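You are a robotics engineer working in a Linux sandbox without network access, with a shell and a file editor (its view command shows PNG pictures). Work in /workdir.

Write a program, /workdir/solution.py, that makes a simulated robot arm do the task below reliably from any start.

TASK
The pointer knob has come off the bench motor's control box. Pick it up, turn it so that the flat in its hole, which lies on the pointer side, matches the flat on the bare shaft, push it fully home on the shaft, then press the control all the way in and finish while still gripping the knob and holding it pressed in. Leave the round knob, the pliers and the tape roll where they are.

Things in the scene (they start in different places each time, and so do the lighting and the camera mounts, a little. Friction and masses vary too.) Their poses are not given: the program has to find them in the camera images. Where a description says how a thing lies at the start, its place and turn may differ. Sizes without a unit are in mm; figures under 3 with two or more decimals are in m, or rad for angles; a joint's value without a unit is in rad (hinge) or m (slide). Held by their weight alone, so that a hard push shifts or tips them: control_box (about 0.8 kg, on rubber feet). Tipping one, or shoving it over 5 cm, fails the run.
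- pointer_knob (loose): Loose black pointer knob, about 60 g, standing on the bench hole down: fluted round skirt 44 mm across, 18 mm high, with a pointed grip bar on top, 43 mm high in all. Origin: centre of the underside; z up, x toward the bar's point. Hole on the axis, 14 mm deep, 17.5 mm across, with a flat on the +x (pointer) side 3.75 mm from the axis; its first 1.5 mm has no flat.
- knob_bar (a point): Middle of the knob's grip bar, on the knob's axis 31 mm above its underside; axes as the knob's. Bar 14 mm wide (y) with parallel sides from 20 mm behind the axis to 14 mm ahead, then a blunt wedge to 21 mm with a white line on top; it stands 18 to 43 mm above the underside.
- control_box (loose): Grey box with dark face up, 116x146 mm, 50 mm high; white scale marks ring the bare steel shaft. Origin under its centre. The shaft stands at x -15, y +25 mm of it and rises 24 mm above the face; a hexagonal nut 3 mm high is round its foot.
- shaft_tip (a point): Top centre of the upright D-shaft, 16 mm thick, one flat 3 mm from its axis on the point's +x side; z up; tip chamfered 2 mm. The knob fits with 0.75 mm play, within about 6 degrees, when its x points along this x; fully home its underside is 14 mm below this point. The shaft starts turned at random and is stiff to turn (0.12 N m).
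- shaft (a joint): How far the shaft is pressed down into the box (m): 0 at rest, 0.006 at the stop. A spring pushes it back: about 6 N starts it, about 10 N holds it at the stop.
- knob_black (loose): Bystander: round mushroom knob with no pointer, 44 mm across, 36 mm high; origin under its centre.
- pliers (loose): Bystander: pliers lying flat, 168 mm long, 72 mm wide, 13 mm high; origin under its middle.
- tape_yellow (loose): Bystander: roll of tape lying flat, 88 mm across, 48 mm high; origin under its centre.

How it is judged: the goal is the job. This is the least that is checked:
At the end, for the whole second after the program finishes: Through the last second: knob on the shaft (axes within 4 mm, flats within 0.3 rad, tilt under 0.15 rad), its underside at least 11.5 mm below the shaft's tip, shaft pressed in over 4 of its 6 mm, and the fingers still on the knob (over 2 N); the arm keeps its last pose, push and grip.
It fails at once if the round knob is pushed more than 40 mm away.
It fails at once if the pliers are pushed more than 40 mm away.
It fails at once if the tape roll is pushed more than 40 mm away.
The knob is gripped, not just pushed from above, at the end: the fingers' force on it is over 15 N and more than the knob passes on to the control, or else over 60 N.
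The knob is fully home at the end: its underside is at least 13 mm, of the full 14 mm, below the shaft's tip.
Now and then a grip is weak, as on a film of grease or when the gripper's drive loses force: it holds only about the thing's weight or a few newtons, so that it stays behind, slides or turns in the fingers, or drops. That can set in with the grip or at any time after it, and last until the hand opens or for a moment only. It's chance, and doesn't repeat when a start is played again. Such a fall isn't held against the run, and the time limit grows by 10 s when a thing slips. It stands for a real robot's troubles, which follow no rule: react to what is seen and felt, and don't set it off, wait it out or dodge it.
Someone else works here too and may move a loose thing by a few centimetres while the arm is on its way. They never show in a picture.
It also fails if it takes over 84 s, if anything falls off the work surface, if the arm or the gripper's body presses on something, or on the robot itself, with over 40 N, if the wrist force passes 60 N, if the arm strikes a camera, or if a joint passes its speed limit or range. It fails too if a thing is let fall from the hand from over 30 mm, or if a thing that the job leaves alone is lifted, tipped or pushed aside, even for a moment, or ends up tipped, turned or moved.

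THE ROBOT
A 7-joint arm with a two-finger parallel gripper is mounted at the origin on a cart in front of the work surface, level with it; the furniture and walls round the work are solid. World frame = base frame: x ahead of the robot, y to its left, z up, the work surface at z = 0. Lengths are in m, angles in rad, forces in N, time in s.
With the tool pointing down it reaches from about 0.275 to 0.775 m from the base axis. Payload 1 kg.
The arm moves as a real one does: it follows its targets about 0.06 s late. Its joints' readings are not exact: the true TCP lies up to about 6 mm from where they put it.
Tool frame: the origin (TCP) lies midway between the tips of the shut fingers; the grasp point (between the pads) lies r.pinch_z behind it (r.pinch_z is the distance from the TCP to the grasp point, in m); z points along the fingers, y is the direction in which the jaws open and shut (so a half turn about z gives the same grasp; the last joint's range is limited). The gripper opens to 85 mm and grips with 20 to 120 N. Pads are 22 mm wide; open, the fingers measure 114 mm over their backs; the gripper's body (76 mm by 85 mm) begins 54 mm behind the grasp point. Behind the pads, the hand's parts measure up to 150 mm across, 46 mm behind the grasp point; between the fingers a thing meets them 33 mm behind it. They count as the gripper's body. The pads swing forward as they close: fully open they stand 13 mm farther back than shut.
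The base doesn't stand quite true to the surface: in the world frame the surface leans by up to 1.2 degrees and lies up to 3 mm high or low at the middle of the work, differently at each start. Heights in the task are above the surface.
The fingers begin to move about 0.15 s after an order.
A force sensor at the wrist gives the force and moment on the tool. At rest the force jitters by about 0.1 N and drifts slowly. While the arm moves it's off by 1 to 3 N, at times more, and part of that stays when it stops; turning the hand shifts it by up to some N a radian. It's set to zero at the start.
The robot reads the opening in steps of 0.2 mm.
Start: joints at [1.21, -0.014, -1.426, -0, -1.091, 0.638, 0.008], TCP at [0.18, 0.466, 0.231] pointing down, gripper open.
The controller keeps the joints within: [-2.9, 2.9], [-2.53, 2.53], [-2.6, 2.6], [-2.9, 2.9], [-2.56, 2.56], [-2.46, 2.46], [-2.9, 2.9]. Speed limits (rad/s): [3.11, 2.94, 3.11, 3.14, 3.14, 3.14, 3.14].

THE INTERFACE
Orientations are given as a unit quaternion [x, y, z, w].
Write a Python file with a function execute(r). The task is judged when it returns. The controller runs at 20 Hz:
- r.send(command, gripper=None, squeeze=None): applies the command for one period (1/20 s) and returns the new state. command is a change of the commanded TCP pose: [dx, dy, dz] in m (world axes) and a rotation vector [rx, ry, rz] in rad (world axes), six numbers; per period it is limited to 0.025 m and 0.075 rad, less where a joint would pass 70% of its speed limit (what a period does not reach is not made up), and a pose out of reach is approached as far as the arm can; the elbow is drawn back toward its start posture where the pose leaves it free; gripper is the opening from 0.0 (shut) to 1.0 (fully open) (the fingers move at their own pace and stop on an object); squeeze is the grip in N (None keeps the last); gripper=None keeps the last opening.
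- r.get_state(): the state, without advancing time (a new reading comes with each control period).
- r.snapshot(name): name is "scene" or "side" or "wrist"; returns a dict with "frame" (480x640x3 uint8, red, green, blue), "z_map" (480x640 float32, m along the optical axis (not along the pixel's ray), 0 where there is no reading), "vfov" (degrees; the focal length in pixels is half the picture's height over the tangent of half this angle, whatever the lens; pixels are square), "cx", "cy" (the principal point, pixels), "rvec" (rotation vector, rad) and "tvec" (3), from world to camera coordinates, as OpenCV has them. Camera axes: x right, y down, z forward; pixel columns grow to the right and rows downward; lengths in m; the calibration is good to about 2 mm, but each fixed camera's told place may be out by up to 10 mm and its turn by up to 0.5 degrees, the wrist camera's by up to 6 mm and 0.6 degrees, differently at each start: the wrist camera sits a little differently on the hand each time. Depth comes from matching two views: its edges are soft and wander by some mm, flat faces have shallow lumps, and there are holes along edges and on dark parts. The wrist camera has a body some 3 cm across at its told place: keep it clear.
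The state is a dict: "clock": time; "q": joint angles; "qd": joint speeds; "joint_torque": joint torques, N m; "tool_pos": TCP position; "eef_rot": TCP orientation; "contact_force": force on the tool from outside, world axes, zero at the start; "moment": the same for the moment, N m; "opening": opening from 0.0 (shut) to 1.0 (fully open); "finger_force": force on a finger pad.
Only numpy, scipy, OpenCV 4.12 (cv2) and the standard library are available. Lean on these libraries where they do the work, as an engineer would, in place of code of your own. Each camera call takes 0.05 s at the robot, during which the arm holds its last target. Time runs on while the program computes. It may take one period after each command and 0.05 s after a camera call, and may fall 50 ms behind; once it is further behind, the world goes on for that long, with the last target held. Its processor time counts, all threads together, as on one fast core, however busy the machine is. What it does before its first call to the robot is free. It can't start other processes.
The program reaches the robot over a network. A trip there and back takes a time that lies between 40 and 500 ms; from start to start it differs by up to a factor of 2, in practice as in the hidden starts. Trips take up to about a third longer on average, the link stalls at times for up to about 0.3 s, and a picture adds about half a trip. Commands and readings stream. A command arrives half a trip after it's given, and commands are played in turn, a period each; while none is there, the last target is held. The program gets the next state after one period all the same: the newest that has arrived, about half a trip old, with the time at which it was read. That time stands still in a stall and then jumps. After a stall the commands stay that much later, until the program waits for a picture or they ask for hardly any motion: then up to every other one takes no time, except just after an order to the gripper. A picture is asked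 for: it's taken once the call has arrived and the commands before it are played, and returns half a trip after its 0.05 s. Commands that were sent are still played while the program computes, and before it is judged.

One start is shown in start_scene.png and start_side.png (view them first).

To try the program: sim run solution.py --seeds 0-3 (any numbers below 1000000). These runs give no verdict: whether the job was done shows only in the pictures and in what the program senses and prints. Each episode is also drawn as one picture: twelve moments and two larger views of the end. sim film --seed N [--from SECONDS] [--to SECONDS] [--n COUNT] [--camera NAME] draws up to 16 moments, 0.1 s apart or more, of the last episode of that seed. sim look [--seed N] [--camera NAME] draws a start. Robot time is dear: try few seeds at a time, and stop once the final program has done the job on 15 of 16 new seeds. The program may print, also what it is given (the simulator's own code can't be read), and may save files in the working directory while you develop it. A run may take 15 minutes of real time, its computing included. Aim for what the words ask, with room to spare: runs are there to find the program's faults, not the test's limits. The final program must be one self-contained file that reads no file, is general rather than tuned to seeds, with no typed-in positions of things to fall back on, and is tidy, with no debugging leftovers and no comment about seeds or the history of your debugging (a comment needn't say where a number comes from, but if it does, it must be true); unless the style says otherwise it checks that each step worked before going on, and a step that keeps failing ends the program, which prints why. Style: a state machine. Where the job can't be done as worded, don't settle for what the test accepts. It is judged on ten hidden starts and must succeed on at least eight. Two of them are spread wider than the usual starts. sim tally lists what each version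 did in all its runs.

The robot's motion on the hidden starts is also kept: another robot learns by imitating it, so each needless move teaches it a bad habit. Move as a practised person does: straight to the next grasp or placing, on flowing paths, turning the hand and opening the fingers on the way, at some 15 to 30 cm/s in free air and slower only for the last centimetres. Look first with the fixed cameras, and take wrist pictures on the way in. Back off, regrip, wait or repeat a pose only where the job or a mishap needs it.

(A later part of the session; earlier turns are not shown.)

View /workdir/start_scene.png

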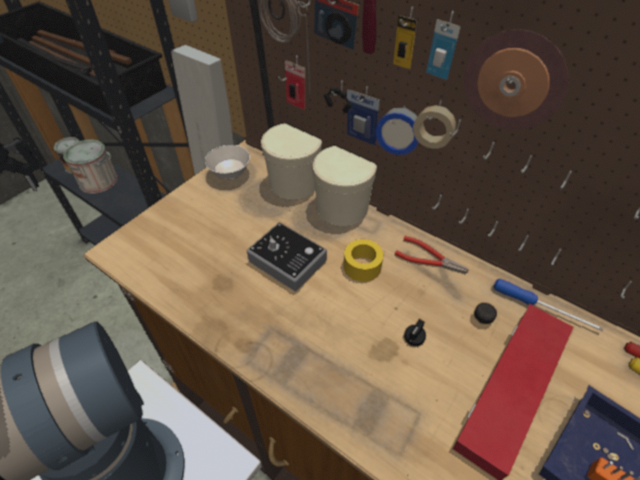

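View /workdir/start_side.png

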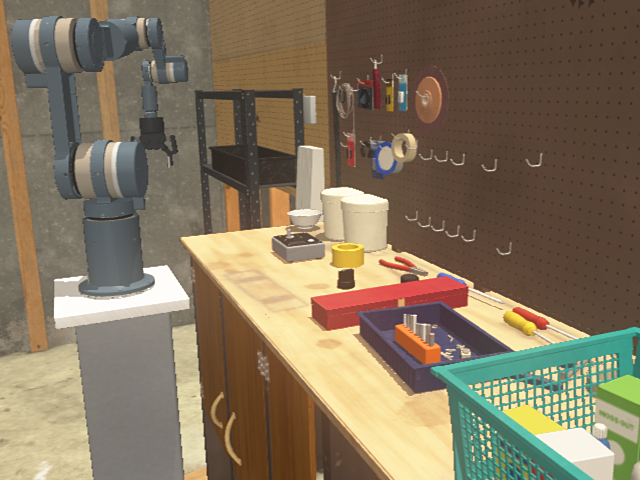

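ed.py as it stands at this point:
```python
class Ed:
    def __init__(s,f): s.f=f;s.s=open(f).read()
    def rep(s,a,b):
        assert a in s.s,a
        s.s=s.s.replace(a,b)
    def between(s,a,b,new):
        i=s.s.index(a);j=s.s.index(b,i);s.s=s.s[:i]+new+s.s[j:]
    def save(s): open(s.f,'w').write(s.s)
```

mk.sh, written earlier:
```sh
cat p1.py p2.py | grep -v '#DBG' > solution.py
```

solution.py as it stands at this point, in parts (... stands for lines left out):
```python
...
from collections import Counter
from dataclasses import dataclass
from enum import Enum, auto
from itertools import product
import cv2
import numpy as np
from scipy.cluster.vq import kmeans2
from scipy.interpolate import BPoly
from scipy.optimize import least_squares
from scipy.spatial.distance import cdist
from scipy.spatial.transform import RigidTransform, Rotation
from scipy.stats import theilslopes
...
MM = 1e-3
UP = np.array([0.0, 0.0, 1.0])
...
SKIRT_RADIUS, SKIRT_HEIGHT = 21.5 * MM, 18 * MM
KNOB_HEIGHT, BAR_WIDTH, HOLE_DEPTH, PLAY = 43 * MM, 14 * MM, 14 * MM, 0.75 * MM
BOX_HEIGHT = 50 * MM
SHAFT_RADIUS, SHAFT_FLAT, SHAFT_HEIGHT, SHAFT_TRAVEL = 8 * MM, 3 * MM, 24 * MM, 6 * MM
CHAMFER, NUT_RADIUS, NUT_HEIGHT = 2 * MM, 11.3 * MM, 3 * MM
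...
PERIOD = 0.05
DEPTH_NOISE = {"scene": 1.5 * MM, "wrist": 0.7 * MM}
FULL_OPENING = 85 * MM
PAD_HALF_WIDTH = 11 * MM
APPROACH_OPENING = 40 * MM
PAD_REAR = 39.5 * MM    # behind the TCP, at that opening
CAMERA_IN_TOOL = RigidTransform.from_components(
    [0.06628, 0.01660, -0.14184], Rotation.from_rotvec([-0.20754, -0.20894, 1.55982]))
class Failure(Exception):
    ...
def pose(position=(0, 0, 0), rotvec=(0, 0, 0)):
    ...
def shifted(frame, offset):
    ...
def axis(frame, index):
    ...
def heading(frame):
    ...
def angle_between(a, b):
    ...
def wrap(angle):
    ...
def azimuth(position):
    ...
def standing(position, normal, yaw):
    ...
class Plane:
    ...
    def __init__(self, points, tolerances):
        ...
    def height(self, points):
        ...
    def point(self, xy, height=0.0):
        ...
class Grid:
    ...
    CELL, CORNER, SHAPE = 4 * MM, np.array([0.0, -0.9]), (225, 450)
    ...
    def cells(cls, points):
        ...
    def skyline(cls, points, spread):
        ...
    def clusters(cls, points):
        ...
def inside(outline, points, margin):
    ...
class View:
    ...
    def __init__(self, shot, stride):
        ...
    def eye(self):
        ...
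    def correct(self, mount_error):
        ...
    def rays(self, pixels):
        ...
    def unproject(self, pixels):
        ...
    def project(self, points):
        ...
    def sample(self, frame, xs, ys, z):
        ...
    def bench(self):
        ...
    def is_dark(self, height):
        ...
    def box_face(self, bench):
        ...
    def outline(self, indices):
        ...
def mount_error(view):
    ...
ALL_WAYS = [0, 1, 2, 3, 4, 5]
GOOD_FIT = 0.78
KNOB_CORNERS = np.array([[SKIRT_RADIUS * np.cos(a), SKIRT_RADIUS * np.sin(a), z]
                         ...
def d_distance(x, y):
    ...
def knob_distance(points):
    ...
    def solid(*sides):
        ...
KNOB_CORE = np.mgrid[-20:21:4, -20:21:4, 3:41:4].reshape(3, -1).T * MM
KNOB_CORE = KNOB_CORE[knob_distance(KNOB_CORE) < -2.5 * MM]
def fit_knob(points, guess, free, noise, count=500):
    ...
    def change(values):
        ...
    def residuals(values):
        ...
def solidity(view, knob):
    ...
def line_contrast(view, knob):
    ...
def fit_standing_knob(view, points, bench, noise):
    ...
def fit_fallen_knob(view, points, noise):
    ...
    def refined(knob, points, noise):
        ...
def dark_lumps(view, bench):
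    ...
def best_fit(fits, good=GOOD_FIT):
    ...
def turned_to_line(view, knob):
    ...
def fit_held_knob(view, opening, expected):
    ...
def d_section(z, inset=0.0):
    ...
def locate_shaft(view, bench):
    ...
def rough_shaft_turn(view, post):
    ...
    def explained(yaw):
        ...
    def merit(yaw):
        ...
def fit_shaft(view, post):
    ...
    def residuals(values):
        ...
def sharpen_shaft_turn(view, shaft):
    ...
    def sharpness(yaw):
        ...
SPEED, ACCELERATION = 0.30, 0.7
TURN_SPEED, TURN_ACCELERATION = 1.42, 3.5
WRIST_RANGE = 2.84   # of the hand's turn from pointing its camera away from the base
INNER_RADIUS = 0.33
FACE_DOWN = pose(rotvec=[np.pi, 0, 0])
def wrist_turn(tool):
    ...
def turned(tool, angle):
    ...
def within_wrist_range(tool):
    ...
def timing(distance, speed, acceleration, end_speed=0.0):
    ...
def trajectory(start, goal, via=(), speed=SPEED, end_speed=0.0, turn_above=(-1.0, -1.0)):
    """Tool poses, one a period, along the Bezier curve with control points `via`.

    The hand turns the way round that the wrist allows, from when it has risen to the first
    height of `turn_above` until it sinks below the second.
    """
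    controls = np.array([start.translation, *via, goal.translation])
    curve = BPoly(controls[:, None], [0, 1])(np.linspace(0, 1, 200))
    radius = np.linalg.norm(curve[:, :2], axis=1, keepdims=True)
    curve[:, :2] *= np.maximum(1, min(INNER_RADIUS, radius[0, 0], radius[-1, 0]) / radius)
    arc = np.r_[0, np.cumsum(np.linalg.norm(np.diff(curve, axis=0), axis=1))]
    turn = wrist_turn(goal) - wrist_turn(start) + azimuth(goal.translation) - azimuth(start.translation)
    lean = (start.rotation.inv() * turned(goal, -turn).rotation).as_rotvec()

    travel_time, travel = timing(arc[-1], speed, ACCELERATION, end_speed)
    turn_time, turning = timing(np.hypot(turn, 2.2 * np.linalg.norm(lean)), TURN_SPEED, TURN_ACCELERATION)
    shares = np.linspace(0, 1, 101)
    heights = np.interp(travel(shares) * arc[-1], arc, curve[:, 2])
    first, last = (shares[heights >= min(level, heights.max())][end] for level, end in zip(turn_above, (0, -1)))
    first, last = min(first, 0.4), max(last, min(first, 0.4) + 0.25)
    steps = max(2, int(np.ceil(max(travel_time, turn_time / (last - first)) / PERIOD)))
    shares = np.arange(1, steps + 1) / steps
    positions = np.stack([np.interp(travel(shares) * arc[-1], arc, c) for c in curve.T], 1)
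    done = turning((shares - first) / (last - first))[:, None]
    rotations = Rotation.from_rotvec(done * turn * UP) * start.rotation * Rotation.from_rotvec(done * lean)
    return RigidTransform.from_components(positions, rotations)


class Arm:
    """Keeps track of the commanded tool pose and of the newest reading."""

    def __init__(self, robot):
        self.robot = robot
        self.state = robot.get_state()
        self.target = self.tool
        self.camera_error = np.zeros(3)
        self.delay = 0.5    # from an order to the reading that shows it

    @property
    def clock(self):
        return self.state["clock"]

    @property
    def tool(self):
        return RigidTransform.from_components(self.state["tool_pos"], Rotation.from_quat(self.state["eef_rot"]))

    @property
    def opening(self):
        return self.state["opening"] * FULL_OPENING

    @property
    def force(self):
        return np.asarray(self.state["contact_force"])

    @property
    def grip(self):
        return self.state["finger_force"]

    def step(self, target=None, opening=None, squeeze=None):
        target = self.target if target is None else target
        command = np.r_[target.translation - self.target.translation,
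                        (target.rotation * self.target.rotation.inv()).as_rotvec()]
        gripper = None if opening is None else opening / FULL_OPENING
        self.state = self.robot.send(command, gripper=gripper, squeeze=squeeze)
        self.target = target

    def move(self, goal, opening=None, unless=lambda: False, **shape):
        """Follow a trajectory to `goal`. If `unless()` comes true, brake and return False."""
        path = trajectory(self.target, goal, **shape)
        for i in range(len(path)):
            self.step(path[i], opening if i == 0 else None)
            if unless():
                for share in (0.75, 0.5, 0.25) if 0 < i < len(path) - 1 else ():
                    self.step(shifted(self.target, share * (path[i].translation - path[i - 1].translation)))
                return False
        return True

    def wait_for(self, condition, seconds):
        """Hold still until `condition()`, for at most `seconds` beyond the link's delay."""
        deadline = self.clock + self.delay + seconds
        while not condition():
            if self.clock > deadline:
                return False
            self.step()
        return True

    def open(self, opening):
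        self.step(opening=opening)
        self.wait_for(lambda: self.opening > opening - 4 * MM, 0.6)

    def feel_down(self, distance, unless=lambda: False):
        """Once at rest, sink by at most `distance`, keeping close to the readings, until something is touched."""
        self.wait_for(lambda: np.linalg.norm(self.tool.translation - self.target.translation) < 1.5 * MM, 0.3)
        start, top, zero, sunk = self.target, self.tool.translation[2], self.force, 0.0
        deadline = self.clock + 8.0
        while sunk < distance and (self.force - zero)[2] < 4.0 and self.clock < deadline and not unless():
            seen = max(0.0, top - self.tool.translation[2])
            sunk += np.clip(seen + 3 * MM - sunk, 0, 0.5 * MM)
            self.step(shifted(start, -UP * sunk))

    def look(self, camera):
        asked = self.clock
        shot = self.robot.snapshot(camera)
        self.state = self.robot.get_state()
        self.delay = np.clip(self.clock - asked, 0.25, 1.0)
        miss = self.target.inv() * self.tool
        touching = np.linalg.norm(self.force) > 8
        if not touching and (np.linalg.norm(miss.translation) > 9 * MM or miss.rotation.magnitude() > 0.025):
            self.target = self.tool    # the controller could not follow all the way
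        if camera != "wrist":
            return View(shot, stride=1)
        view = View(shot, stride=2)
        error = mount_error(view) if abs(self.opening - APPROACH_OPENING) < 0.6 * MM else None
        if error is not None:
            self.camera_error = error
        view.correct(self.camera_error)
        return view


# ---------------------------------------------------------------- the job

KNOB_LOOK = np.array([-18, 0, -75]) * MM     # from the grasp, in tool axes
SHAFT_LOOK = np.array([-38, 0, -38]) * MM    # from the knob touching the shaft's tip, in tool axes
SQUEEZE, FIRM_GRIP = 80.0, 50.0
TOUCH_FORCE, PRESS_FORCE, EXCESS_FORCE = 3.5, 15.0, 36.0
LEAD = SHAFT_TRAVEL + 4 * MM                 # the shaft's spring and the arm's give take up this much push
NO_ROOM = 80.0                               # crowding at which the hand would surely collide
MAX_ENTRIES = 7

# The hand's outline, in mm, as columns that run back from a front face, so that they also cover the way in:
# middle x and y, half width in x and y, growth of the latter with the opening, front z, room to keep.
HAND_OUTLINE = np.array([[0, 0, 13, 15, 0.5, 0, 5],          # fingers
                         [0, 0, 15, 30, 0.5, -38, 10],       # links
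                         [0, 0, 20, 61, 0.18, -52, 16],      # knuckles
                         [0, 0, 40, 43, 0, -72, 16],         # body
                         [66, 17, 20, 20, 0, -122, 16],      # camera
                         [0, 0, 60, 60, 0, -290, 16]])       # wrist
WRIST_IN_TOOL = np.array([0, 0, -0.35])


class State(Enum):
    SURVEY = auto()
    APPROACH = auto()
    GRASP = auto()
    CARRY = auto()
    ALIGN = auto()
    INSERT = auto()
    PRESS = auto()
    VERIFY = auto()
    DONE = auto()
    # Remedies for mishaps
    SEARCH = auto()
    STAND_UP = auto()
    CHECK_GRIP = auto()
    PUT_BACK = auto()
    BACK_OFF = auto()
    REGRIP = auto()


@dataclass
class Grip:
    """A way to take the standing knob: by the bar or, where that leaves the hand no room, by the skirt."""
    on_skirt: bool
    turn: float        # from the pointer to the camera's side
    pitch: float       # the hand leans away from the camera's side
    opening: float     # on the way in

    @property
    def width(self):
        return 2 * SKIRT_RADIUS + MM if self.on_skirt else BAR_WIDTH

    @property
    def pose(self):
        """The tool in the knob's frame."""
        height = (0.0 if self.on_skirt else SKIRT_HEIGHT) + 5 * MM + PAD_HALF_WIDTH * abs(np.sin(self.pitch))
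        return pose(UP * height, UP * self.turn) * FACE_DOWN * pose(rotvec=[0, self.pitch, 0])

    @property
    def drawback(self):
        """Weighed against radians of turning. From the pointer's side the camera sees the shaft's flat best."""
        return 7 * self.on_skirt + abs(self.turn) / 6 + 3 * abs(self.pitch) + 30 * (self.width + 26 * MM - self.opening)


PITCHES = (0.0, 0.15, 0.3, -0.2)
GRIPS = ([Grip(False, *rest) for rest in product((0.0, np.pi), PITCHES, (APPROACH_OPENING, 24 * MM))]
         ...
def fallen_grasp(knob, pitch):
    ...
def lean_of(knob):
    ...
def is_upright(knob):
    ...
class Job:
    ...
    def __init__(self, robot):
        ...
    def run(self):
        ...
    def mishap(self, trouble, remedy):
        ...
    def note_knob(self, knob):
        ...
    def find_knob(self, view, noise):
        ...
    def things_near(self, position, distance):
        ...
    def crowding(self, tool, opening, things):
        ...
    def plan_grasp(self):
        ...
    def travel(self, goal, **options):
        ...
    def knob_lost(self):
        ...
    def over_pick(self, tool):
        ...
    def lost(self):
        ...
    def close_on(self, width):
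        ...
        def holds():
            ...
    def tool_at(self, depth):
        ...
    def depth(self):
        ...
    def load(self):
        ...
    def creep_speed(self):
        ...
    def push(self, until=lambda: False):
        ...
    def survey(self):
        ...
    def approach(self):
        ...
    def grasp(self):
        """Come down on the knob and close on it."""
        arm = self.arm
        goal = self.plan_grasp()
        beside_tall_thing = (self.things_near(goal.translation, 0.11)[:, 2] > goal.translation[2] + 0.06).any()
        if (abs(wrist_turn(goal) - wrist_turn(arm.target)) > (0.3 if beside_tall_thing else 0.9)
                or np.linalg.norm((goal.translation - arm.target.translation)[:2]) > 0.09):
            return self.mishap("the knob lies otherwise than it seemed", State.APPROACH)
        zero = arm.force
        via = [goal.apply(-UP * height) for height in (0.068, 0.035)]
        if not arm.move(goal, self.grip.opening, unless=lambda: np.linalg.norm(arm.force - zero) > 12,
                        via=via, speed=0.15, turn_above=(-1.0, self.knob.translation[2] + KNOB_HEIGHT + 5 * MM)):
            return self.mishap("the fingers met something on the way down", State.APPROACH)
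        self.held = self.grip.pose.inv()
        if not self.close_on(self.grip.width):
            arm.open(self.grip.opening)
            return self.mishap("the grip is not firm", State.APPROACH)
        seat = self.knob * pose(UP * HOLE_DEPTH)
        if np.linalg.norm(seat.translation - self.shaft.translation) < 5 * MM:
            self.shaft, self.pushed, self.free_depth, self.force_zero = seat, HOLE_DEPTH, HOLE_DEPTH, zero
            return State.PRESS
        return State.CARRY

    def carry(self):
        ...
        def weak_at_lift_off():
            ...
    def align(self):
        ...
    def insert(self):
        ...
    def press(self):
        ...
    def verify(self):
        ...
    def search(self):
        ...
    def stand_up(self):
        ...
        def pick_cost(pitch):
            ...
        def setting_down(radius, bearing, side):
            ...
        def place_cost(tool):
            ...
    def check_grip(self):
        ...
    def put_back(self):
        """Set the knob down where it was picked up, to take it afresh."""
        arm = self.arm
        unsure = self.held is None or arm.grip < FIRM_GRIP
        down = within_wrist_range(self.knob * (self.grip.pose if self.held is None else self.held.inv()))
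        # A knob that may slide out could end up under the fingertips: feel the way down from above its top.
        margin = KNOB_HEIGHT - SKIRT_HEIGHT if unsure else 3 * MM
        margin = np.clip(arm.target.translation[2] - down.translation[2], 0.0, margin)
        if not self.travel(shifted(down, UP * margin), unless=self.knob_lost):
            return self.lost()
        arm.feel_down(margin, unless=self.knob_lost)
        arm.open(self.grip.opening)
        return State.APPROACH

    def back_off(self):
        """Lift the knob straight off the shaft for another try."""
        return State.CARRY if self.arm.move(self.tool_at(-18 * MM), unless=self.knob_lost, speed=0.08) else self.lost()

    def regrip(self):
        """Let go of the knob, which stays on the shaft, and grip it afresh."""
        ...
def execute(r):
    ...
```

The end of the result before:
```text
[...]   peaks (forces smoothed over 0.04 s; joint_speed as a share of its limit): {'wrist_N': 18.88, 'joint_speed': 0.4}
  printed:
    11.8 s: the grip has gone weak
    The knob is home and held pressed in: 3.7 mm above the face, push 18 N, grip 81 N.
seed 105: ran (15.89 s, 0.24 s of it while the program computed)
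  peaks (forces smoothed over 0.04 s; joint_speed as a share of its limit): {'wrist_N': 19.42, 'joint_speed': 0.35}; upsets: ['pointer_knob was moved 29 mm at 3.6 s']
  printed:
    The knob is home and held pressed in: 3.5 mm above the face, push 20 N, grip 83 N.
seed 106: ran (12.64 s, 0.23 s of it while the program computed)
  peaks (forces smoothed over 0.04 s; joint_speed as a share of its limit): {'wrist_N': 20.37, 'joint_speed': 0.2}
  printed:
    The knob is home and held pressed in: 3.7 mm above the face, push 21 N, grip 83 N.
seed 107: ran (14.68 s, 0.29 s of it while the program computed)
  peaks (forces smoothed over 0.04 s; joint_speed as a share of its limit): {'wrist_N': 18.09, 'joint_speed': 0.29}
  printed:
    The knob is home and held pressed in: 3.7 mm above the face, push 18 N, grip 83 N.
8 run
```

```bash
cd /workdir; sim run solution.py --seeds 108-115 | grep -v drawn; ls pics | grep -E '_10[34]'; grep -E '^\s*(def|class) ' solution.py | sort | uniq -d; wc -l p1.py p2.py; sim film --seed 103 --from 4 --to 19 --n 16 --camera wrist
```

```text
seed 108: ran (15.36 s, 0.34 s of it while the program computed)
  peaks (forces smoothed over 0.04 s; joint_speed as a share of its limit): {'wrist_N': 22.87, 'joint_speed': 0.48}; upsets: ['pointer_knob was moved 27 mm at 3.2 s']
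  printed:
    The knob is home and held pressed in: 3.7 mm above the face, push 23 N, grip 83 N.
seed 109: ran (12.07 s, 0.23 s of it while the program computed)
  peaks (forces smoothed over 0.04 s; joint_speed as a share of its limit): {'wrist_N': 17.98, 'joint_speed': 0.21}
  printed:
    The knob is home and held pressed in: 3.7 mm above the face, push 18 N, grip 82 N.
seed 110: ran (25.7 s, 0.23 s of it while the program computed)
  peaks (forces smoothed over 0.04 s; joint_speed as a share of its limit): {'wrist_N': 24.53, 'joint_speed': 0.24}
  printed:
    5.0 s: the grip went weak at lift-off
    The knob is home and held pressed in: 3.6 mm above the face, push 24 N, grip 84 N.
seed 111: ran (16.24 s, 0.23 s of it while the program computed)
  peaks (forces smoothed over 0.04 s; joint_speed as a share of its limit): {'wrist_N': 27.6, 'joint_speed': 0.33}
  printed:
    The knob is home and held pressed in: 3.5 mm above the face, push 28 N, grip 85 N.
seed 112: ran (15.1 s, 0.29 s of it while the program computed)
  peaks (forces smoothed over 0.04 s; joint_speed as a share of its limit): {'wrist_N': 22.03, 'joint_speed': 0.34}
  printed:
    The knob is home and held pressed in: 3.6 mm above the face, push 22 N, grip 83 N.
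seed 113: ran (12.32 s, 0.25 s of it while the program computed)
  peaks (forces smoothed over 0.04 s; joint_speed as a share of its limit): {'wrist_N': 20.08, 'joint_speed': 0.25}
  printed:
    The knob is home and held pressed in: 3.7 mm above the face, push 20 N, grip 82 N.
seed 114: ran (13.28 s, 0.23 s of it while the program computed)
  peaks (forces smoothed over 0.04 s; joint_speed as a share of its limit): {'wrist_N': 25.73, 'joint_speed': 0.37}
  printed:
    The knob is home and held pressed in: 3.6 mm above the face, push 26 N, grip 84 N.
seed 115: ran (14.1 s, 0.26 s of it while the program computed)
  peaks (forces smoothed over 0.04 s; joint_speed as a share of its limit): {'wrist_N': 22.15, 'joint_speed': 0.46}
  printed:
    The knob is home and held pressed in: 3.7 mm above the face, push 22 N, grip 83 N.
8 run
film_54_103.png
film_54_104.png
    def __init__(self, robot):
    def residuals(values):
  503 p1.py
  695 p2.py
 1198 total
picture: /workdir/pics/part_6_103.png
```

View /workdir/pics/part_6_103.png

View /workdir/pics/film_54_104.png

```bash
cd /workdir; sim tally | tail -25; sed -n 1,330p solution.py
```

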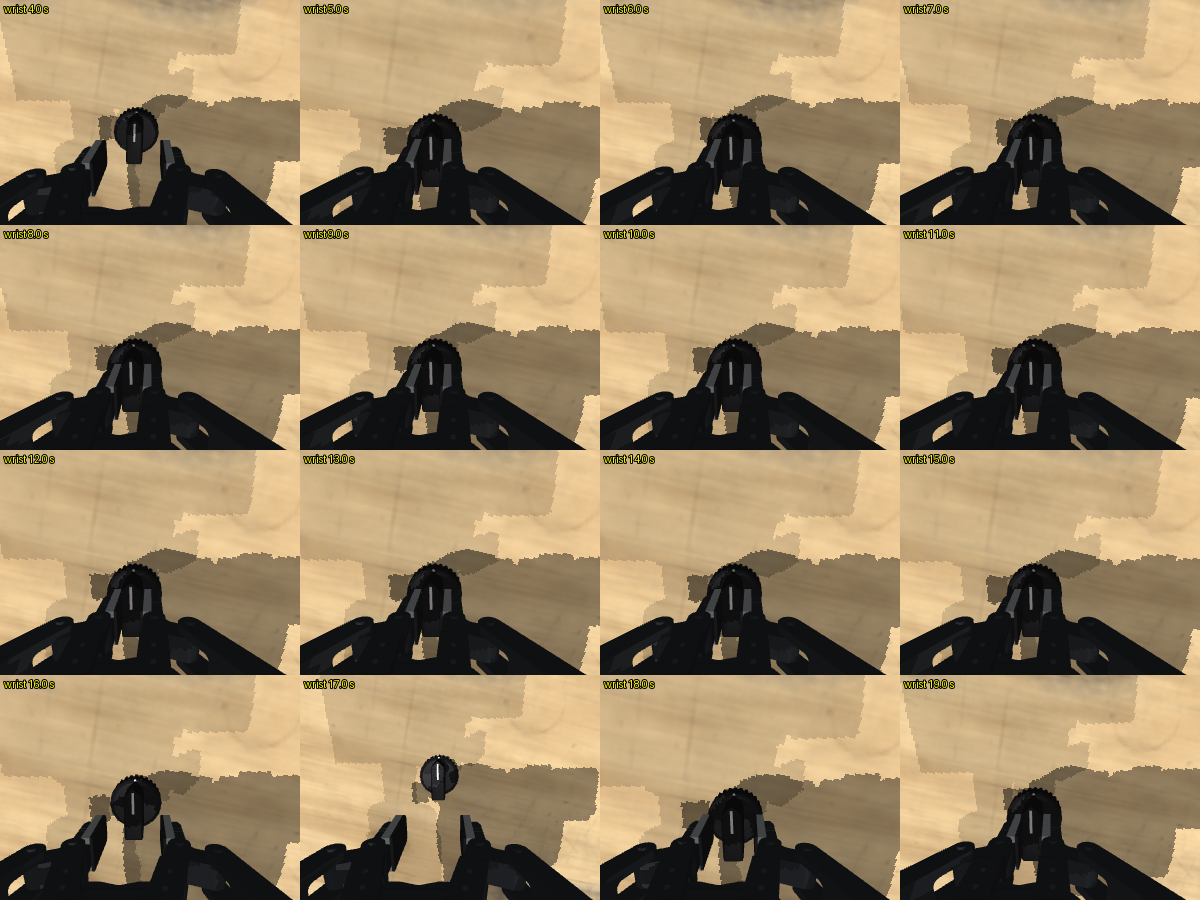

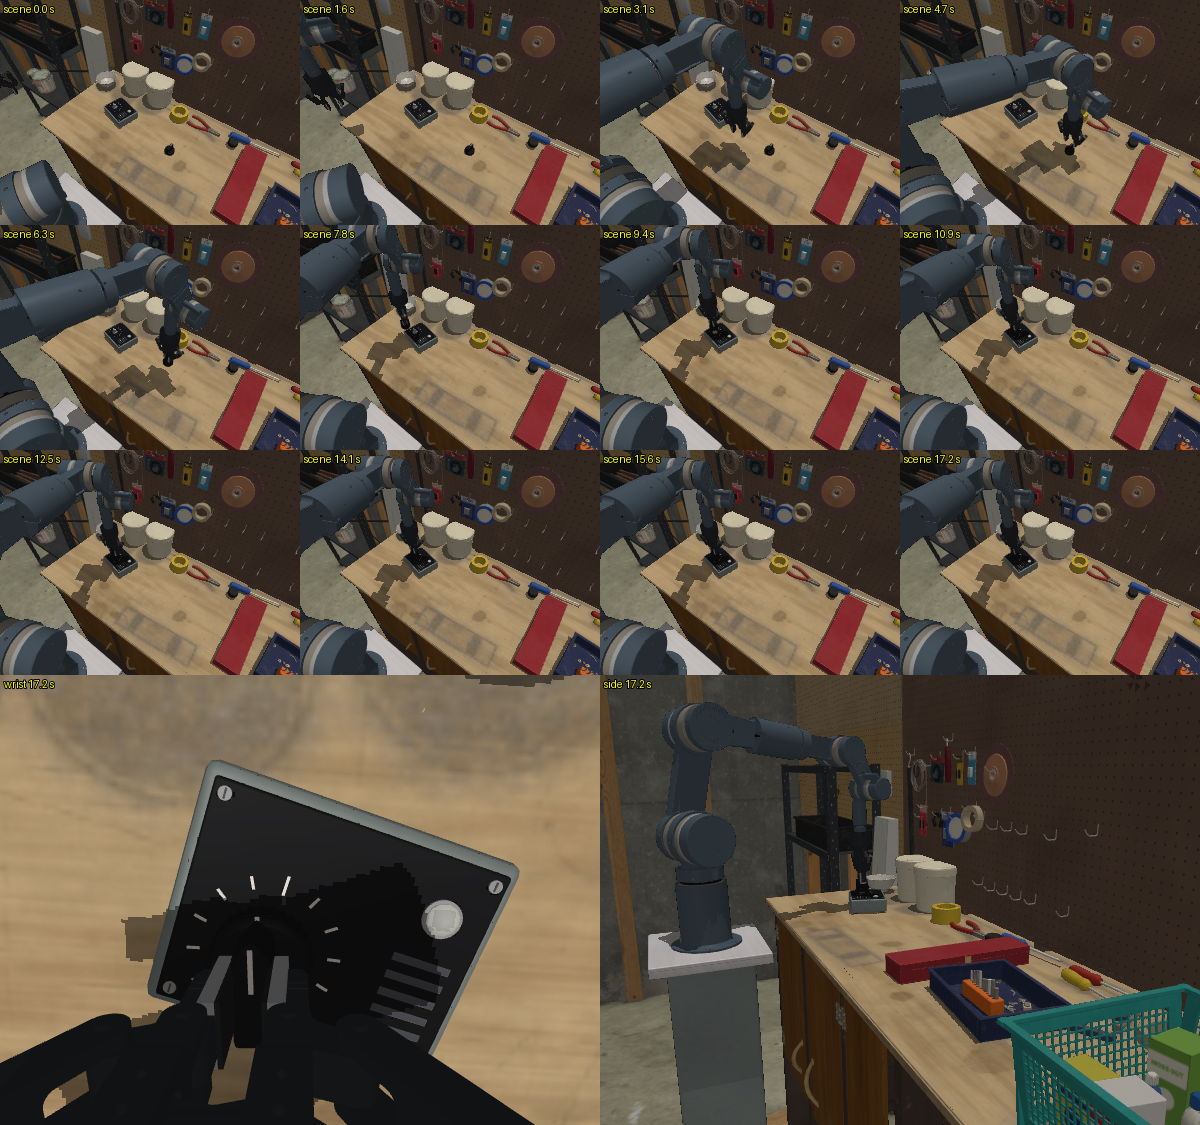

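```text
versions 1-3: 14 runs
version 4, dev.py: 8 runs, on seeds 2-9; peak wrist force 38 N, highest fall 0 mm, largest shift of a thing to be left alone 0 mm
version 5, dev.py: 8 runs, on seeds 9-16; peak wrist force 55 N, highest fall 0 mm, largest shift of a thing to be left alone 0 mm
version 6, dev.py: 4 runs, on seeds 10,17-19; peak wrist force 28 N, highest fall 0 mm, largest shift of a thing to be left alone 0 mm
version 7, devA.py: 1 runs, on seeds 20; peak wrist force 20 N, highest fall 0 mm, largest shift of a thing to be left alone 0 mm
version 8, devB.py: 1 runs, on seeds 21; peak wrist force 20 N, highest fall 0 mm, largest shift of a thing to be left alone 0 mm
version 9, devD.py: 2 runs, on seeds 22-23; peak wrist force 44 N, highest fall 88 mm, largest shift of a thing to be left alone 4 mm
version 10, devD.py: 2 runs, on seeds 22-23; peak wrist force 61 N, highest fall 88 mm, largest shift of a thing to be left alone 0 mm
version 11, devD.py: 2 runs, on seeds 22-23; peak wrist force 20 N, highest fall 88 mm, largest shift of a thing to be left alone 0 mm
version 12, devA.py: 1 runs, on seeds 24; peak wrist force 22 N, highest fall 0 mm, largest shift of a thing to be left alone 0 mm
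version 13, devB.py: 1 runs, on seeds 25; peak wrist force 32 N, highest fall 4 mm, largest shift of a thing to be left alone 0 mm
version 14, devD.py: 2 runs, on seeds 26-27; peak wrist force 32 N, highest fall 686 mm, largest shift of a thing to be left alone 0 mm
version 15, solution.py as it stands: 16 runs, on seeds 100-115; peak wrist force 28 N, highest fall 9 mm, largest shift of a thing to be left alone 0 mm
"""Put the pointer knob back on the control box's D-shaft and hold the control pressed in.

The scene camera finds the knob and the shaft. One wrist picture before the grasp refines the
knob; one before the insertion shows the held knob and the shaft together, so that camera and
joint errors cancel. The insertion and the press are guided by the wrist force.
"""
from collections import Counter
from dataclasses import dataclass
from enum import Enum, auto
from itertools import product

import cv2
import numpy as np
from scipy.cluster.vq import kmeans2
from scipy.interpolate import BPoly
from scipy.optimize import least_squares
from scipy.spatial.distance import cdist
from scipy.spatial.transform import RigidTransform, Rotation
from scipy.stats import theilslopes

cv2.setNumThreads(1)

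MM = 1e-3
UP = np.array([0.0, 0.0, 1.0])

# The things
SKIRT_RADIUS, SKIRT_HEIGHT = 21.5 * MM, 18 * MM
KNOB_HEIGHT, BAR_WIDTH, HOLE_DEPTH, PLAY = 43 * MM, 14 * MM, 14 * MM, 0.75 * MM
BOX_HEIGHT = 50 * MM
SHAFT_RADIUS, SHAFT_FLAT, SHAFT_HEIGHT, SHAFT_TRAVEL = 8 * MM, 3 * MM, 24 * MM, 6 * MM
CHAMFER, NUT_RADIUS, NUT_HEIGHT = 2 * MM, 11.3 * MM, 3 * MM

# The robot
PERIOD = 0.05
DEPTH_NOISE = {"scene": 1.5 * MM, "wrist": 0.7 * MM}
FULL_OPENING = 85 * MM
PAD_HALF_WIDTH = 11 * MM
APPROACH_OPENING = 40 * MM
PAD_REAR = 39.5 * MM    # behind the TCP, at that opening
CAMERA_IN_TOOL = RigidTransform.from_components(
    [0.06628, 0.01660, -0.14184], Rotation.from_rotvec([-0.20754, -0.20894, 1.55982]))


class Failure(Exception):
    """The job cannot go on."""


# ---------------------------------------------------------------- geometry

def pose(position=(0, 0, 0), rotvec=(0, 0, 0)):
    return RigidTransform.from_components(position, Rotation.from_rotvec(rotvec))


def shifted(frame, offset):
    return pose(offset) * frame


def axis(frame, index):
    return frame.as_matrix()[:3, index]


def heading(frame):
    x = axis(frame, 0)
    return np.arctan2(x[1], x[0])


def angle_between(a, b):
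    return np.arccos(np.clip(a @ b, -1, 1))


def wrap(angle):
    return (angle + np.pi) % (2 * np.pi) - np.pi


def azimuth(position):
    return np.arctan2(position[1], position[0])


def standing(position, normal, yaw):
    """The frame at `position` with z along `normal` and x turned to `yaw`."""
    lean = Rotation.align_vectors(normal, UP)[0]
    return RigidTransform.from_components(position, lean * Rotation.from_rotvec(UP * yaw))


class Plane:
    """A nearly level plane, fitted to the points that stay within each tolerance in turn."""

    def __init__(self, points, tolerances):
        points = points[::max(1, len(points) // 3000)].astype(float)
        terms = np.c_[points[:, :2], np.ones(len(points))]
        self.coeffs = np.array([0, 0, np.median(points[:, 2])])
        for tolerance in tolerances:
            near = np.abs(self.height(points)) < tolerance
            self.coeffs = np.linalg.lstsq(terms[near], points[near, 2], rcond=None)[0]
        self.normal = np.r_[-self.coeffs[:2], 1]
        self.normal /= np.linalg.norm(self.normal)

    def height(self, points):
        a, b, c = self.coeffs.tolist()
        return points[..., 2] - a * points[..., 0] - b * points[..., 1] - c

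    def point(self, xy, height=0.0):
        return np.r_[xy[:2], self.coeffs @ np.r_[xy[:2], 1] + height]


class Grid:
    """A view from above of the area within reach."""
    CELL, CORNER, SHAPE = 4 * MM, np.array([0.0, -0.9]), (225, 450)

    @classmethod
    def cells(cls, points):
        index = ((points[:, :2] - cls.CORNER) / cls.CELL).astype(int)
        return tuple(np.clip(index, 0, np.subtract(cls.SHAPE, 1)).T)

    @classmethod
    def skyline(cls, points, spread):
        """The z of the highest of `points` within `spread` of each cell."""
        heights = np.zeros(cls.SHAPE, np.float32)
        np.maximum.at(heights, cls.cells(points), points[:, 2])
        size = 2 * round(spread / cls.CELL) + 1
        return cv2.dilate(heights, cv2.getStructuringElement(cv2.MORPH_ELLIPSE, (size, size)))

    @classmethod
    def clusters(cls, points):
        """Indices of the points in each patch of touching cells, largest patch first."""
        cells = cls.cells(points)
        filled = np.zeros(cls.SHAPE, np.uint8)
        filled[cells] = 1
        _, labels, stats, _ = cv2.connectedComponentsWithStats(filled)
        areas, labels = stats[1:, cv2.CC_STAT_AREA], labels[cells]
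        return [np.flatnonzero(labels == i + 1) for i in np.argsort(-areas) if areas[i] >= 25]


def inside(outline, points, margin):
    """Which points lie within `margin` of a convex, anticlockwise outline, seen from above."""
    edges = np.roll(outline, -1, axis=0) - outline
    outward = np.c_[edges[:, 1], -edges[:, 0]] / np.linalg.norm(edges, axis=1, keepdims=True)
    return (points[:, :2] @ outward.T - (outline * outward).sum(1)).max(1) < margin


# ---------------------------------------------------------------- pictures

class View:
    """One picture, with its depth as world points."""

    def __init__(self, shot, stride):
        self.focal = len(shot["frame"]) / 2 / np.tan(np.radians(shot["vfov"]) / 2)
        self.centre = np.array([shot["cx"], shot["cy"]])
        self.camera = pose(shot["tvec"], shot["rvec"]).inv()
        self.tool = self.camera * CAMERA_IN_TOOL.inv()    # meaningful for the wrist camera only
        self.depth = shot["z_map"]
        self.grey = cv2.cvtColor(shot["frame"], cv2.COLOR_RGB2GRAY).astype(np.float32)
        rows, cols = np.nonzero(self.depth[::stride, ::stride] > 0)
        self.pixels = np.c_[cols, rows] * stride
        self.points = self.unproject(self.pixels)
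        reach = np.hypot(self.points[:, 0], self.points[:, 1])
        keep = (self.points[:, 0] > 0.1) & (reach > 0.2) & (reach < 0.9) & (self.points[:, 2] > -0.04)
        self.pixels, self.points = self.pixels[keep], self.points[keep]
        self.shade = shot["frame"][self.pixels[:, 1], self.pixels[:, 0]].max(1)

    @property
    def eye(self):
        return self.camera.translation

    def correct(self, mount_error):
        """Take the wrist camera's mounting error, in tool axes, out of the picture."""
        offset = -self.tool.rotation.apply(mount_error)
        self.camera = shifted(self.camera, offset)
        self.points = self.points + offset

    def rays(self, pixels):
        local = np.c_[(pixels - self.centre) / self.focal, np.ones(len(pixels))]
        return local @ self.camera.as_matrix()[:3, :3].T

    def unproject(self, pixels):
        return self.eye + self.rays(pixels) * self.depth[pixels[:, 1], pixels[:, 0], None]

    def project(self, points):
        local = (points - self.eye) @ self.camera.as_matrix()[:3, :3]
        return local[..., :2] / local[..., 2:] * self.focal + self.centre

    def sample(self, frame, xs, ys, z):
        """The brightness on the grid xs by ys at height z in `frame`."""
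        grid = np.stack(np.broadcast_arrays(xs[:, None], ys[None], z), -1)
        pixels = self.project(frame.apply(grid.reshape(-1, 3))).reshape(len(xs), len(ys), 2)
        return cv2.remap(self.grey, pixels.astype(np.float32), None, cv2.INTER_LINEAR,
                         borderMode=cv2.BORDER_REPLICATE)

    def bench(self):
        low = np.abs(self.points[:, 2]) < 0.03
        if low.sum() < 500:
            raise Failure("the bench is not in view")
        return Plane(self.points[low], np.array([12, 6, 4, 3]) * MM)

    def is_dark(self, height):
        """Which points are much darker than the lit bench, given their heights above it."""
        return self.shade < 0.62 * np.percentile(self.shade[np.abs(height) < 4 * MM], 90)

    def box_face(self, bench):
        """Indices of the points on the control box's dark face, or None."""
        height = bench.height(self.points)
        level = np.flatnonzero(np.abs(height - BOX_HEIGHT) < 4 * MM)
        level = level[self.is_dark(height)[level]]
        for cluster in Grid.clusters(self.points[level]):
            width, length = sorted(cv2.minAreaRect(self.points[level[cluster], :2].astype(np.float32))[1])
            if width > 0.03 and 0.06 < length < 0.19:
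                return level[cluster]
        return None

    def outline(self, indices):
        hull = cv2.convexHull(self.points[indices, :2].astype(np.float32))
        return cv2.approxPolyDP(hull, 1.5 * MM, True)[:, 0].astype(float)


def mount_error(view):
    """How far the wrist camera misplaces things, in tool axes, judged by the far pad at the approach opening."""
    x, y, z = view.tool.inv().apply(view.points).T
    half = APPROACH_OPENING / 2
    pad = (np.abs(z + 20 * MM) < 8 * MM) & (y < 0) & (y > -half - 14 * MM) & (x > -15 * MM)
    if pad.sum() < 100:
        return None
    front = np.percentile(x[pad], 85)
    inner_face = pad & (x < front - 5 * MM) & (x > front - 17 * MM) & (y > np.percentile(y[pad], 90) - 4 * MM)
    inner = np.median(y[inner_face])
    # The pad's rear end is a narrow ledge, where many points share one z.
    strip = z[(np.abs(z + PAD_REAR) < 9 * MM) & (np.abs(y - inner + 0.8 * MM) < 1.2 * MM)
              & (x < front - 3 * MM) & (x > front - 20 * MM)]
    if len(strip) < 30:
        return None
    ledge = strip[np.exp(-((strip[:, None] - strip) / MM) ** 2).sum(1).argmax()]
    error = np.array([front - PAD_HALF_WIDTH, inner + half, ledge + PAD_REAR])
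    return error if np.abs(error).max() < 9 * MM else None


# ---------------------------------------------------------------- the knob

ALL_WAYS = [0, 1, 2, 3, 4, 5]
GOOD_FIT = 0.78
KNOB_CORNERS = np.array([[SKIRT_RADIUS * np.cos(a), SKIRT_RADIUS * np.sin(a), z]
                         for a, z in product(np.linspace(0, 2 * np.pi, 24), (0, SKIRT_HEIGHT))]
                        + list(product((-20 * MM, 20 * MM), (-BAR_WIDTH / 2, BAR_WIDTH / 2), [KNOB_HEIGHT])))


def d_distance(x, y):
    """Signed distance from the shaft's cross-section."""
    return np.maximum(np.hypot(x, y) - SHAFT_RADIUS, x - SHAFT_FLAT)


def knob_distance(points):
    """Signed distance from the knob's surface, for points in its own frame."""
    def solid(*sides):
        sides = np.array(sides)
        return np.linalg.norm(np.maximum(sides, 0), axis=0) + np.minimum(sides.max(0), 0)

    x, y, z = points.T
    side = np.abs(y) - BAR_WIDTH / 2
    wedge = (x - 14 * MM + side) * np.sqrt(0.5)
    skirt = solid(np.hypot(x, y) - SKIRT_RADIUS, np.maximum(-z, z - SKIRT_HEIGHT))
    bar = solid(np.maximum(side, wedge), -x - 20 * MM, np.maximum(SKIRT_HEIGHT / 2 - z, z - KNOB_HEIGHT))
    hole = np.maximum(d_distance(x, y) - PLAY, z - HOLE_DEPTH)
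    return np.maximum(np.minimum(skirt, bar), -hole)


KNOB_CORE = np.mgrid[-20:21:4, -20:21:4, 3:41:4].reshape(3, -1).T * MM
KNOB_CORE = KNOB_CORE[knob_distance(KNOB_CORE) < -2.5 * MM]


def fit_knob(points, guess, free, noise, count=500):
    """Refine `guess` in the `free` ones of (x, y, z, rx, ry, rz). Returns it and the share of points it explains."""
    local = guess.inv().apply(points[np.linspace(0, len(points) - 1, min(count, len(points))).astype(int)])
    units = np.array([MM, MM, MM, 0.04, 0.04, 0.04])

    def change(values):
        full = np.zeros(6)
        full[free] = values
        return full * units

    def residuals(values):
        step = change(values)
        return knob_distance((local - step[:3]) @ cv2.Rodrigues(step[3:])[0]) / noise

    fit = least_squares(residuals, np.zeros(len(free)), loss="cauchy", ftol=1e-3, max_nfev=30)
    step = change(fit.x)
    return guess * pose(step[:3], step[3:]), np.mean(np.abs(fit.fun) < 2)


def solidity(view, knob):
    """The share of the knob's inside that is in the picture and is not seen through."""
    core = knob.apply(KNOB_CORE)
    pixels = view.project(core).astype(np.float32)[None]
    seen = cv2.remap(view.depth, pixels, None, cv2.INTER_NEAREST, borderValue=np.inf)[0]
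    return np.mean(seen < view.camera.inv().apply(core)[:, 2] + 3 * MM)


def line_contrast(view, knob):
    """How much brighter the bar's middle line is on the pointer's half than on the other."""
    along, across = np.linspace(3, 14, 7) * MM, np.linspace(-1, 1, 5) * MM
    ahead, behind = (view.sample(knob, side * along, across, KNOB_HEIGHT).mean() for side in (1, -1))
    return (ahead - behind) / (ahead + behind + 1)


def fit_standing_knob(view, points, bench, noise):
    """The knob standing hole down among `points`, and how well it fits."""
    height = bench.height(points)
    summit = np.percentile(height, 92)
    if summit < KNOB_HEIGHT - 12 * MM:
        return None, 0.0
    top = points[height > summit - 8 * MM, :2]
    along = np.linalg.eigh(np.cov(top.T))[1][:, 1]
    floor, free = max(summit - KNOB_HEIGHT, 0.0), [0, 1, 2, 5]
    for surface in (0.0, BOX_HEIGHT):
        if surface - 8 * MM < floor < surface + 3 * MM:
            floor, free = surface, [0, 1, 5]
    guess = standing(bench.point(top.mean(0), floor), bench.normal, azimuth(along))
    guesses = [guess * pose([shift, 0, 0]) for shift in np.linspace(-9, 9, 7) * MM]
    guess = min(guesses, key=lambda knob: np.abs(knob_distance(knob.inv().apply(points))).mean() / MM
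                - 5 * solidity(view, knob))
    knob, share = fit_knob(points, guess, free, noise)
    if line_contrast(view, knob) < 0:
        knob, share = fit_knob(points, knob * pose(rotvec=UP * np.pi), free, noise)
    return knob, share * solidity(view, knob) if line_contrast(view, knob) > 0.05 else 0.0


def fit_fallen_knob(view, points, noise):
    """The knob lying any way up among `points`, and how well it fits."""
    few = points[::max(1, len(points) // 120)]
    turns = Rotation.random(800, rng=0)
    # At each turn, start with the knob's highest point and middle where the lump has them.
    corners = KNOB_CORNERS @ turns.inv().as_matrix()
    low, high = np.percentile(points, [3, 97], axis=0)
```

```bash
cd /workdir; python3 - <<'E'
from ed import Ed
e=Ed('p2.py')
e.between("        start, top, zero, sunk = self.target","    def look(",'''        start, top, zero, sunk = self.target, self.tool.translation[2], self.force, 0.0
        stalled_at = self.clock + self.delay + 0.3
        while sunk < distance and (self.force - zero)[2] < 4.0 and self.clock < stalled_at and not unless():
            seen = max(0.0, top - self.tool.translation[2])
            advance = np.clip(seen + 3 * MM - sunk, 0, 0.5 * MM)
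            if advance > 0.1 * MM:
                stalled_at = self.clock + self.delay + 0.3
            sunk += advance
            self.step(shifted(start, -UP * sunk))

''')
e.between("        unsure = self.held is None","    def back_off",'''        weak, measured = arm.grip < FIRM_GRIP, self.held is not None
        pick = within_wrist_range(self.knob * self.grip.pose)
        down = within_wrist_range(shifted(self.knob * self.held.inv(), UP * MM)) if measured else pick
        # Should the knob slide out on the way, the shut fingertips must not come down on it:
        # go no lower than its top until the readings show that it is still held.
        brink = shifted(down, UP * max(pick.translation[2] + self.grip.overlap - down.translation[2], 0.0))
        if (weak or not measured) and arm.target.translation[2] > brink.translation[2]:
            if not self.travel(brink, unless=self.knob_lost) or arm.wait_for(self.knob_lost, 0.0):
                return self.lost()
        if not measured:
            arm.feel_down(self.grip.overlap, unless=self.knob_lost)
        elif not self.travel(down, unless=self.knob_lost):
            return self.lost()
        arm.open(self.grip.opening)
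        return State.GRASP if weak and measured else State.APPROACH

''')
e.rep('''    @property
    def drawback''','''    @property
    def overlap(self):
        """How far the knob can slide and still be between the pads."""
        return (SKIRT_HEIGHT if self.on_skirt else KNOB_HEIGHT) - self.pose.translation[2] - MM

    @property
    def drawback''')
e.rep("        via = [goal.apply(-UP * height) for height in (0.068, 0.035)]","        above = max(-goal.inv().apply(arm.target.translation)[2], 0.0)\n        via = [goal.apply(-UP * above * share) for share in (0.9, 0.47)]")
e.save()
E
sh mk.sh; awk 'length>120{print FNR}' solution.py
cat > fW.py <<'E'

_g=Arm.grip.fget
def g(self):
    if getattr(self,'weak',None) is None and _g(self)>50 and self.target.translation[2]>WZ: self.weak=True
    if getattr(self,'weak',None) and self.opening>0.02: self.weak=False
    return 5.0 if getattr(self,'weak',None) else _g(self)
Arm.grip=property(g)
E
(cat p1.py p2.py fW.py; echo WZ=0.034; cat rec.py) > devA.py; (cat p1.py p2.py fW.py; echo WZ=0.06; cat rec.py) > devB.py
F='drawn|^    (fit|heldfit)'
sim run devA.py --seeds 28 | grep -Ev "$F"; sim run devB.py --seeds 29 | grep -Ev "$F"
```

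```text
seed 28: ran (22.94 s, 0.31 s of it while the program computed)
  peaks (forces smoothed over 0.04 s; joint_speed as a share of its limit): {'wrist_N': 25.88, 'joint_speed': 0.32}
  printed:
    d/r23142642.pkl
    SURVEY 0.0
    scene [ 0.454 -0.226 -0.006] -2.9 [0.416 0.197 0.07 ] -0.26
    APPROACH 0.53
    Grip(on_skirt=False, turn=0.0, pitch=0.0, opening=0.04) 4.2
    wrist [ 0.4584 -0.2386  0.0055] -2.89 [-0. -0.  1.] [ 2.1 -1.3  3.7]
    GRASP 4.88
    Grip(on_skirt=False, turn=0.0, pitch=0.0, opening=0.04) 1.8
    CARRY 6.52
    6.9 s: the grip went weak at lift-off
    CHECK_GRIP 6.88
    PUT_BACK 7.6
    GRASP 8.75
    Grip(on_skirt=False, turn=0.0, pitch=0.0, opening=0.04) 1.7
    CARRY 9.74
    10.2 s: the grip went weak at lift-off
    CHECK_GRIP 10.15
    PUT_BACK 10.87
    GRASP 12.29
    Grip(on_skirt=False, turn=0.0, pitch=0.0, opening=0.04) 1.7
    CARRY 13.77
    ALIGN 16.37
    held [-0.3 -0.3 -0.7] [-0.     0.008  0.   ] 80
    shaft [0.4238 0.1868 0.0803] -0.036 -0.036
    INSERT 17.11
    PRESS 19.8
    VERIFY 20.62
    verify gap 3.72 load 25.7 depth 20.6 free 14.0 grip 83 [-6.5 -1.9 25.5] 21.4
    The knob is home and held pressed in: 3.7 mm above the face, push 26 N, grip 83 N.
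1 run
seed 29: ran (17.85 s, 0.22 s of it while the program computed)
  peaks (forces smoothed over 0.04 s; joint_speed as a share of its limit): {'wrist_N': 18.71, 'joint_speed': 0.23}
  printed:
    d/r23182090.pkl
    SURVEY 0.0
    scene [ 0.593 -0.117  0.01 ] -0.59 [0.517 0.205 0.076] -0.52
    APPROACH 0.43
    Grip(on_skirt=False, turn=0.0, pitch=0.0, opening=0.04) 0.9
    wrist [ 0.5859 -0.1091  0.0089] -0.63 [-0.01  0.02  1.  ] [-3.8  2.2 -1.9]
    GRASP 4.08
    Grip(on_skirt=False, turn=0.0, pitch=0.0, opening=0.04) 0.5
    CARRY 5.57
    6.1 s: the grip went weak at lift-off
    CHECK_GRIP 6.08
    PUT_BACK 6.69
    GRASP 9.08
    Grip(on_skirt=False, turn=0.0, pitch=0.0, opening=0.04) 0.5
    CARRY 10.14
    ALIGN 12.1
    held [ 0.9  0.1 -0.6] [ 0.     0.005 -0.   ] 81
    shaft [0.5137 0.2133 0.0766] -0.391 -0.405
    INSERT 12.72
    PRESS 14.98
    VERIFY 15.72
    verify gap 3.6 load 19.0 depth 20.8 free 13.8 grip 84 [-4.2 -1.4 19. ] 16.3
    The knob is home and held pressed in: 3.6 mm above the face, push 19 N, grip 84 N.
1 run
```

```bash
cd /workdir; grep -c DBG solution.py; sim run solution.py --seeds 200-207 | grep -Ev 'drawn|printed:'; sim run solution.py --seeds 208-215 | grep -Ev 'drawn|printed:'; sim tally | tail -1; ls -t pics | head -3
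```

```text
0
seed 200: ran (15.26 s, 0.27 s of it while the program computed)
  peaks (forces smoothed over 0.04 s; joint_speed as a share of its limit): {'wrist_N': 24.83, 'joint_speed': 0.32}
    The knob is home and held pressed in: 3.7 mm above the face, push 24 N, grip 83 N.
seed 201: ran (14.59 s, 0.25 s of it while the program computed)
  peaks (forces smoothed over 0.04 s; joint_speed as a share of its limit): {'wrist_N': 20.01, 'joint_speed': 0.28}
    The knob is home and held pressed in: 3.7 mm above the face, push 20 N, grip 82 N.
seed 202: ran (19.28 s, 0.33 s of it while the program computed)
  peaks (forces smoothed over 0.04 s; joint_speed as a share of its limit): {'wrist_N': 22.75, 'joint_speed': 0.49}
    6.0 s: the grip went weak at lift-off
    6.6 s: the knob slipped out of the fingers
    The knob is home and held pressed in: 3.5 mm above the face, push 23 N, grip 83 N.
seed 203: ran (17.12 s, 0.18 s of it while the program computed)
  peaks (forces smoothed over 0.04 s; joint_speed as a share of its limit): {'wrist_N': 27.7, 'joint_speed': 0.41}; upsets: ['pointer_knob was moved 23 mm at 3.3 s']
    6.5 s: the grip went weak at lift-off
    The knob is home and held pressed in: 3.6 mm above the face, push 22 N, grip 82 N.
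seed 204: ran (13.98 s, 0.27 s of it while the program computed)
  peaks (forces smoothed over 0.04 s; joint_speed as a share of its limit): {'wrist_N': 18.49, 'joint_speed': 0.35}
    The knob is home and held pressed in: 3.8 mm above the face, push 17 N, grip 83 N.
seed 205: ran (13.6 s, 0.18 s of it while the program computed)
  peaks (forces smoothed over 0.04 s; joint_speed as a share of its limit): {'wrist_N': 24.32, 'joint_speed': 0.55}; upsets: ['pointer_knob was moved 21 mm at 3.5 s']
    The knob is home and held pressed in: 3.6 mm above the face, push 24 N, grip 84 N.
seed 206: ran (15.01 s, 0.3 s of it while the program computed)
  peaks (forces smoothed over 0.04 s; joint_speed as a share of its limit): {'wrist_N': 22.82, 'joint_speed': 0.33}; upsets: ['pointer_knob was moved 22 mm at 3.6 s']
    The knob is home and held pressed in: 3.7 mm above the face, push 22 N, grip 83 N.
seed 207: ran (26.21 s, 0.28 s of it while the program computed)
  peaks (forces smoothed over 0.04 s; joint_speed as a share of its limit): {'wrist_N': 19.21, 'joint_speed': 0.45}; upsets: ['pointer_knob was moved 16 mm at 3.3 s']
    9.0 s: the wrist cannot turn the knob far enough with this grip
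    The knob is home and held pressed in: 3.7 mm above the face, push 19 N, grip 84 N.
8 run
seed 208: ran (14.47 s, 0.26 s of it while the program computed)
  peaks (forces smoothed over 0.04 s; joint_speed as a share of its limit): {'wrist_N': 18.71, 'joint_speed': 0.3}
    The knob is home and held pressed in: 3.8 mm above the face, push 19 N, grip 83 N.
seed 209: ran (17.89 s, 0.34 s of it while the program computed)
  peaks (forces smoothed over 0.04 s; joint_speed as a share of its limit): {'wrist_N': 24.53, 'joint_speed': 0.41}
    5.5 s: the grip went weak at lift-off
    The knob is home and held pressed in: 3.7 mm above the face, push 19 N, grip 81 N.
seed 210: ran (14.07 s, 0.38 s of it while the program computed)
  peaks (forces smoothed over 0.04 s; joint_speed as a share of its limit): {'wrist_N': 26.93, 'joint_speed': 0.32}; upsets: ['pointer_knob was moved 23 mm at 2.8 s']
    The knob is home and held pressed in: 3.6 mm above the face, push 25 N, grip 86 N.
seed 211: ran (14.68 s, 0.19 s of it while the program computed)
  peaks (forces smoothed over 0.04 s; joint_speed as a share of its limit): {'wrist_N': 18.8, 'joint_speed': 0.26}; upsets: ['pointer_knob was moved 22 mm at 3.4 s']
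    The knob is home and held pressed in: 3.8 mm above the face, push 19 N, grip 83 N.
seed 212: ran (11.62 s, 0.26 s of it while the program computed)
  peaks (forces smoothed over 0.04 s; joint_speed as a share of its limit): {'wrist_N': 20.56, 'joint_speed': 0.32}
    The knob is home and held pressed in: 3.6 mm above the face, push 21 N, grip 83 N.
seed 213: ran (17.59 s, 0.24 s of it while the program computed)
  peaks (forces smoothed over 0.04 s; joint_speed as a share of its limit): {'wrist_N': 25.17, 'joint_speed': 0.2}
    5.5 s: the grip went weak at lift-off
    6.2 s: the knob slipped out of the fingers
    The knob is home and held pressed in: 3.6 mm above the face, push 25 N, grip 84 N.
seed 214: ran (13.71 s, 0.31 s of it while the program computed)
  peaks (forces smoothed over 0.04 s; joint_speed as a share of its limit): {'wrist_N': 22.26, 'joint_speed': 0.42}; upsets: ['pointer_knob was moved 24 mm at 3.0 s']
    The knob is home and held pressed in: 3.5 mm above the face, push 23 N, grip 82 N.
seed 215: ran (13.62 s, 0.27 s of it while the program computed)
  peaks (forces smoothed over 0.04 s; joint_speed as a share of its limit): {'wrist_N': 22.48, 'joint_speed': 0.21}; upsets: ['pointer_knob was moved 25 mm at 2.5 s']
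    The knob is home and held pressed in: 3.7 mm above the face, push 19 N, grip 82 N.
8 run
version 18, solution.py as it stands: 16 runs, on seeds 200-215; peak wrist force 28 N, highest fall 0 mm, largest shift of a thing to be left alone 0 mm
film_80_215.png
film_80_214.png
film_80_213.png
```

```bash
cd /workdir && python3 -m py_compile solution.py && wc -l solution.py && grep -c -i 'DBG\|seed' solution.py; sim tally | tail -30
```

```text
1199 solution.py
0
versions 1-6: 34 runs
version 7, devA.py: 1 runs, on seeds 20; peak wrist force 20 N, highest fall 0 mm, largest shift of a thing to be left alone 0 mm
version 8, devB.py: 1 runs, on seeds 21; peak wrist force 20 N, highest fall 0 mm, largest shift of a thing to be left alone 0 mm
version 9, devD.py: 2 runs, on seeds 22-23; peak wrist force 44 N, highest fall 88 mm, largest shift of a thing to be left alone 4 mm
version 10, devD.py: 2 runs, on seeds 22-23; peak wrist force 61 N, highest fall 88 mm, largest shift of a thing to be left alone 0 mm
version 11, devD.py: 2 runs, on seeds 22-23; peak wrist force 20 N, highest fall 88 mm, largest shift of a thing to be left alone 0 mm
version 12, devA.py: 1 runs, on seeds 24; peak wrist force 22 N, highest fall 0 mm, largest shift of a thing to be left alone 0 mm
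version 13, devB.py: 1 runs, on seeds 25; peak wrist force 32 N, highest fall 4 mm, largest shift of a thing to be left alone 0 mm
version 14, devD.py: 2 runs, on seeds 26-27; peak wrist force 32 N, highest fall 686 mm, largest shift of a thing to be left alone 0 mm
version 15, solution.py: 16 runs, on seeds 100-115; peak wrist force 28 N, highest fall 9 mm, largest shift of a thing to be left alone 0 mm
version 16, devA.py: 1 runs, on seeds 28; peak wrist force 26 N, highest fall 0 mm, largest shift of a thing to be left alone 0 mm
version 17, devB.py: 1 runs, on seeds 29; peak wrist force 19 N, highest fall 0 mm, largest shift of a thing to be left alone 0 mm
version 18, solution.py as it stands: 16 runs, on seeds 200-215; peak wrist force 28 N, highest fall 0 mm, largest shift of a thing to be left alone 0 mm
```

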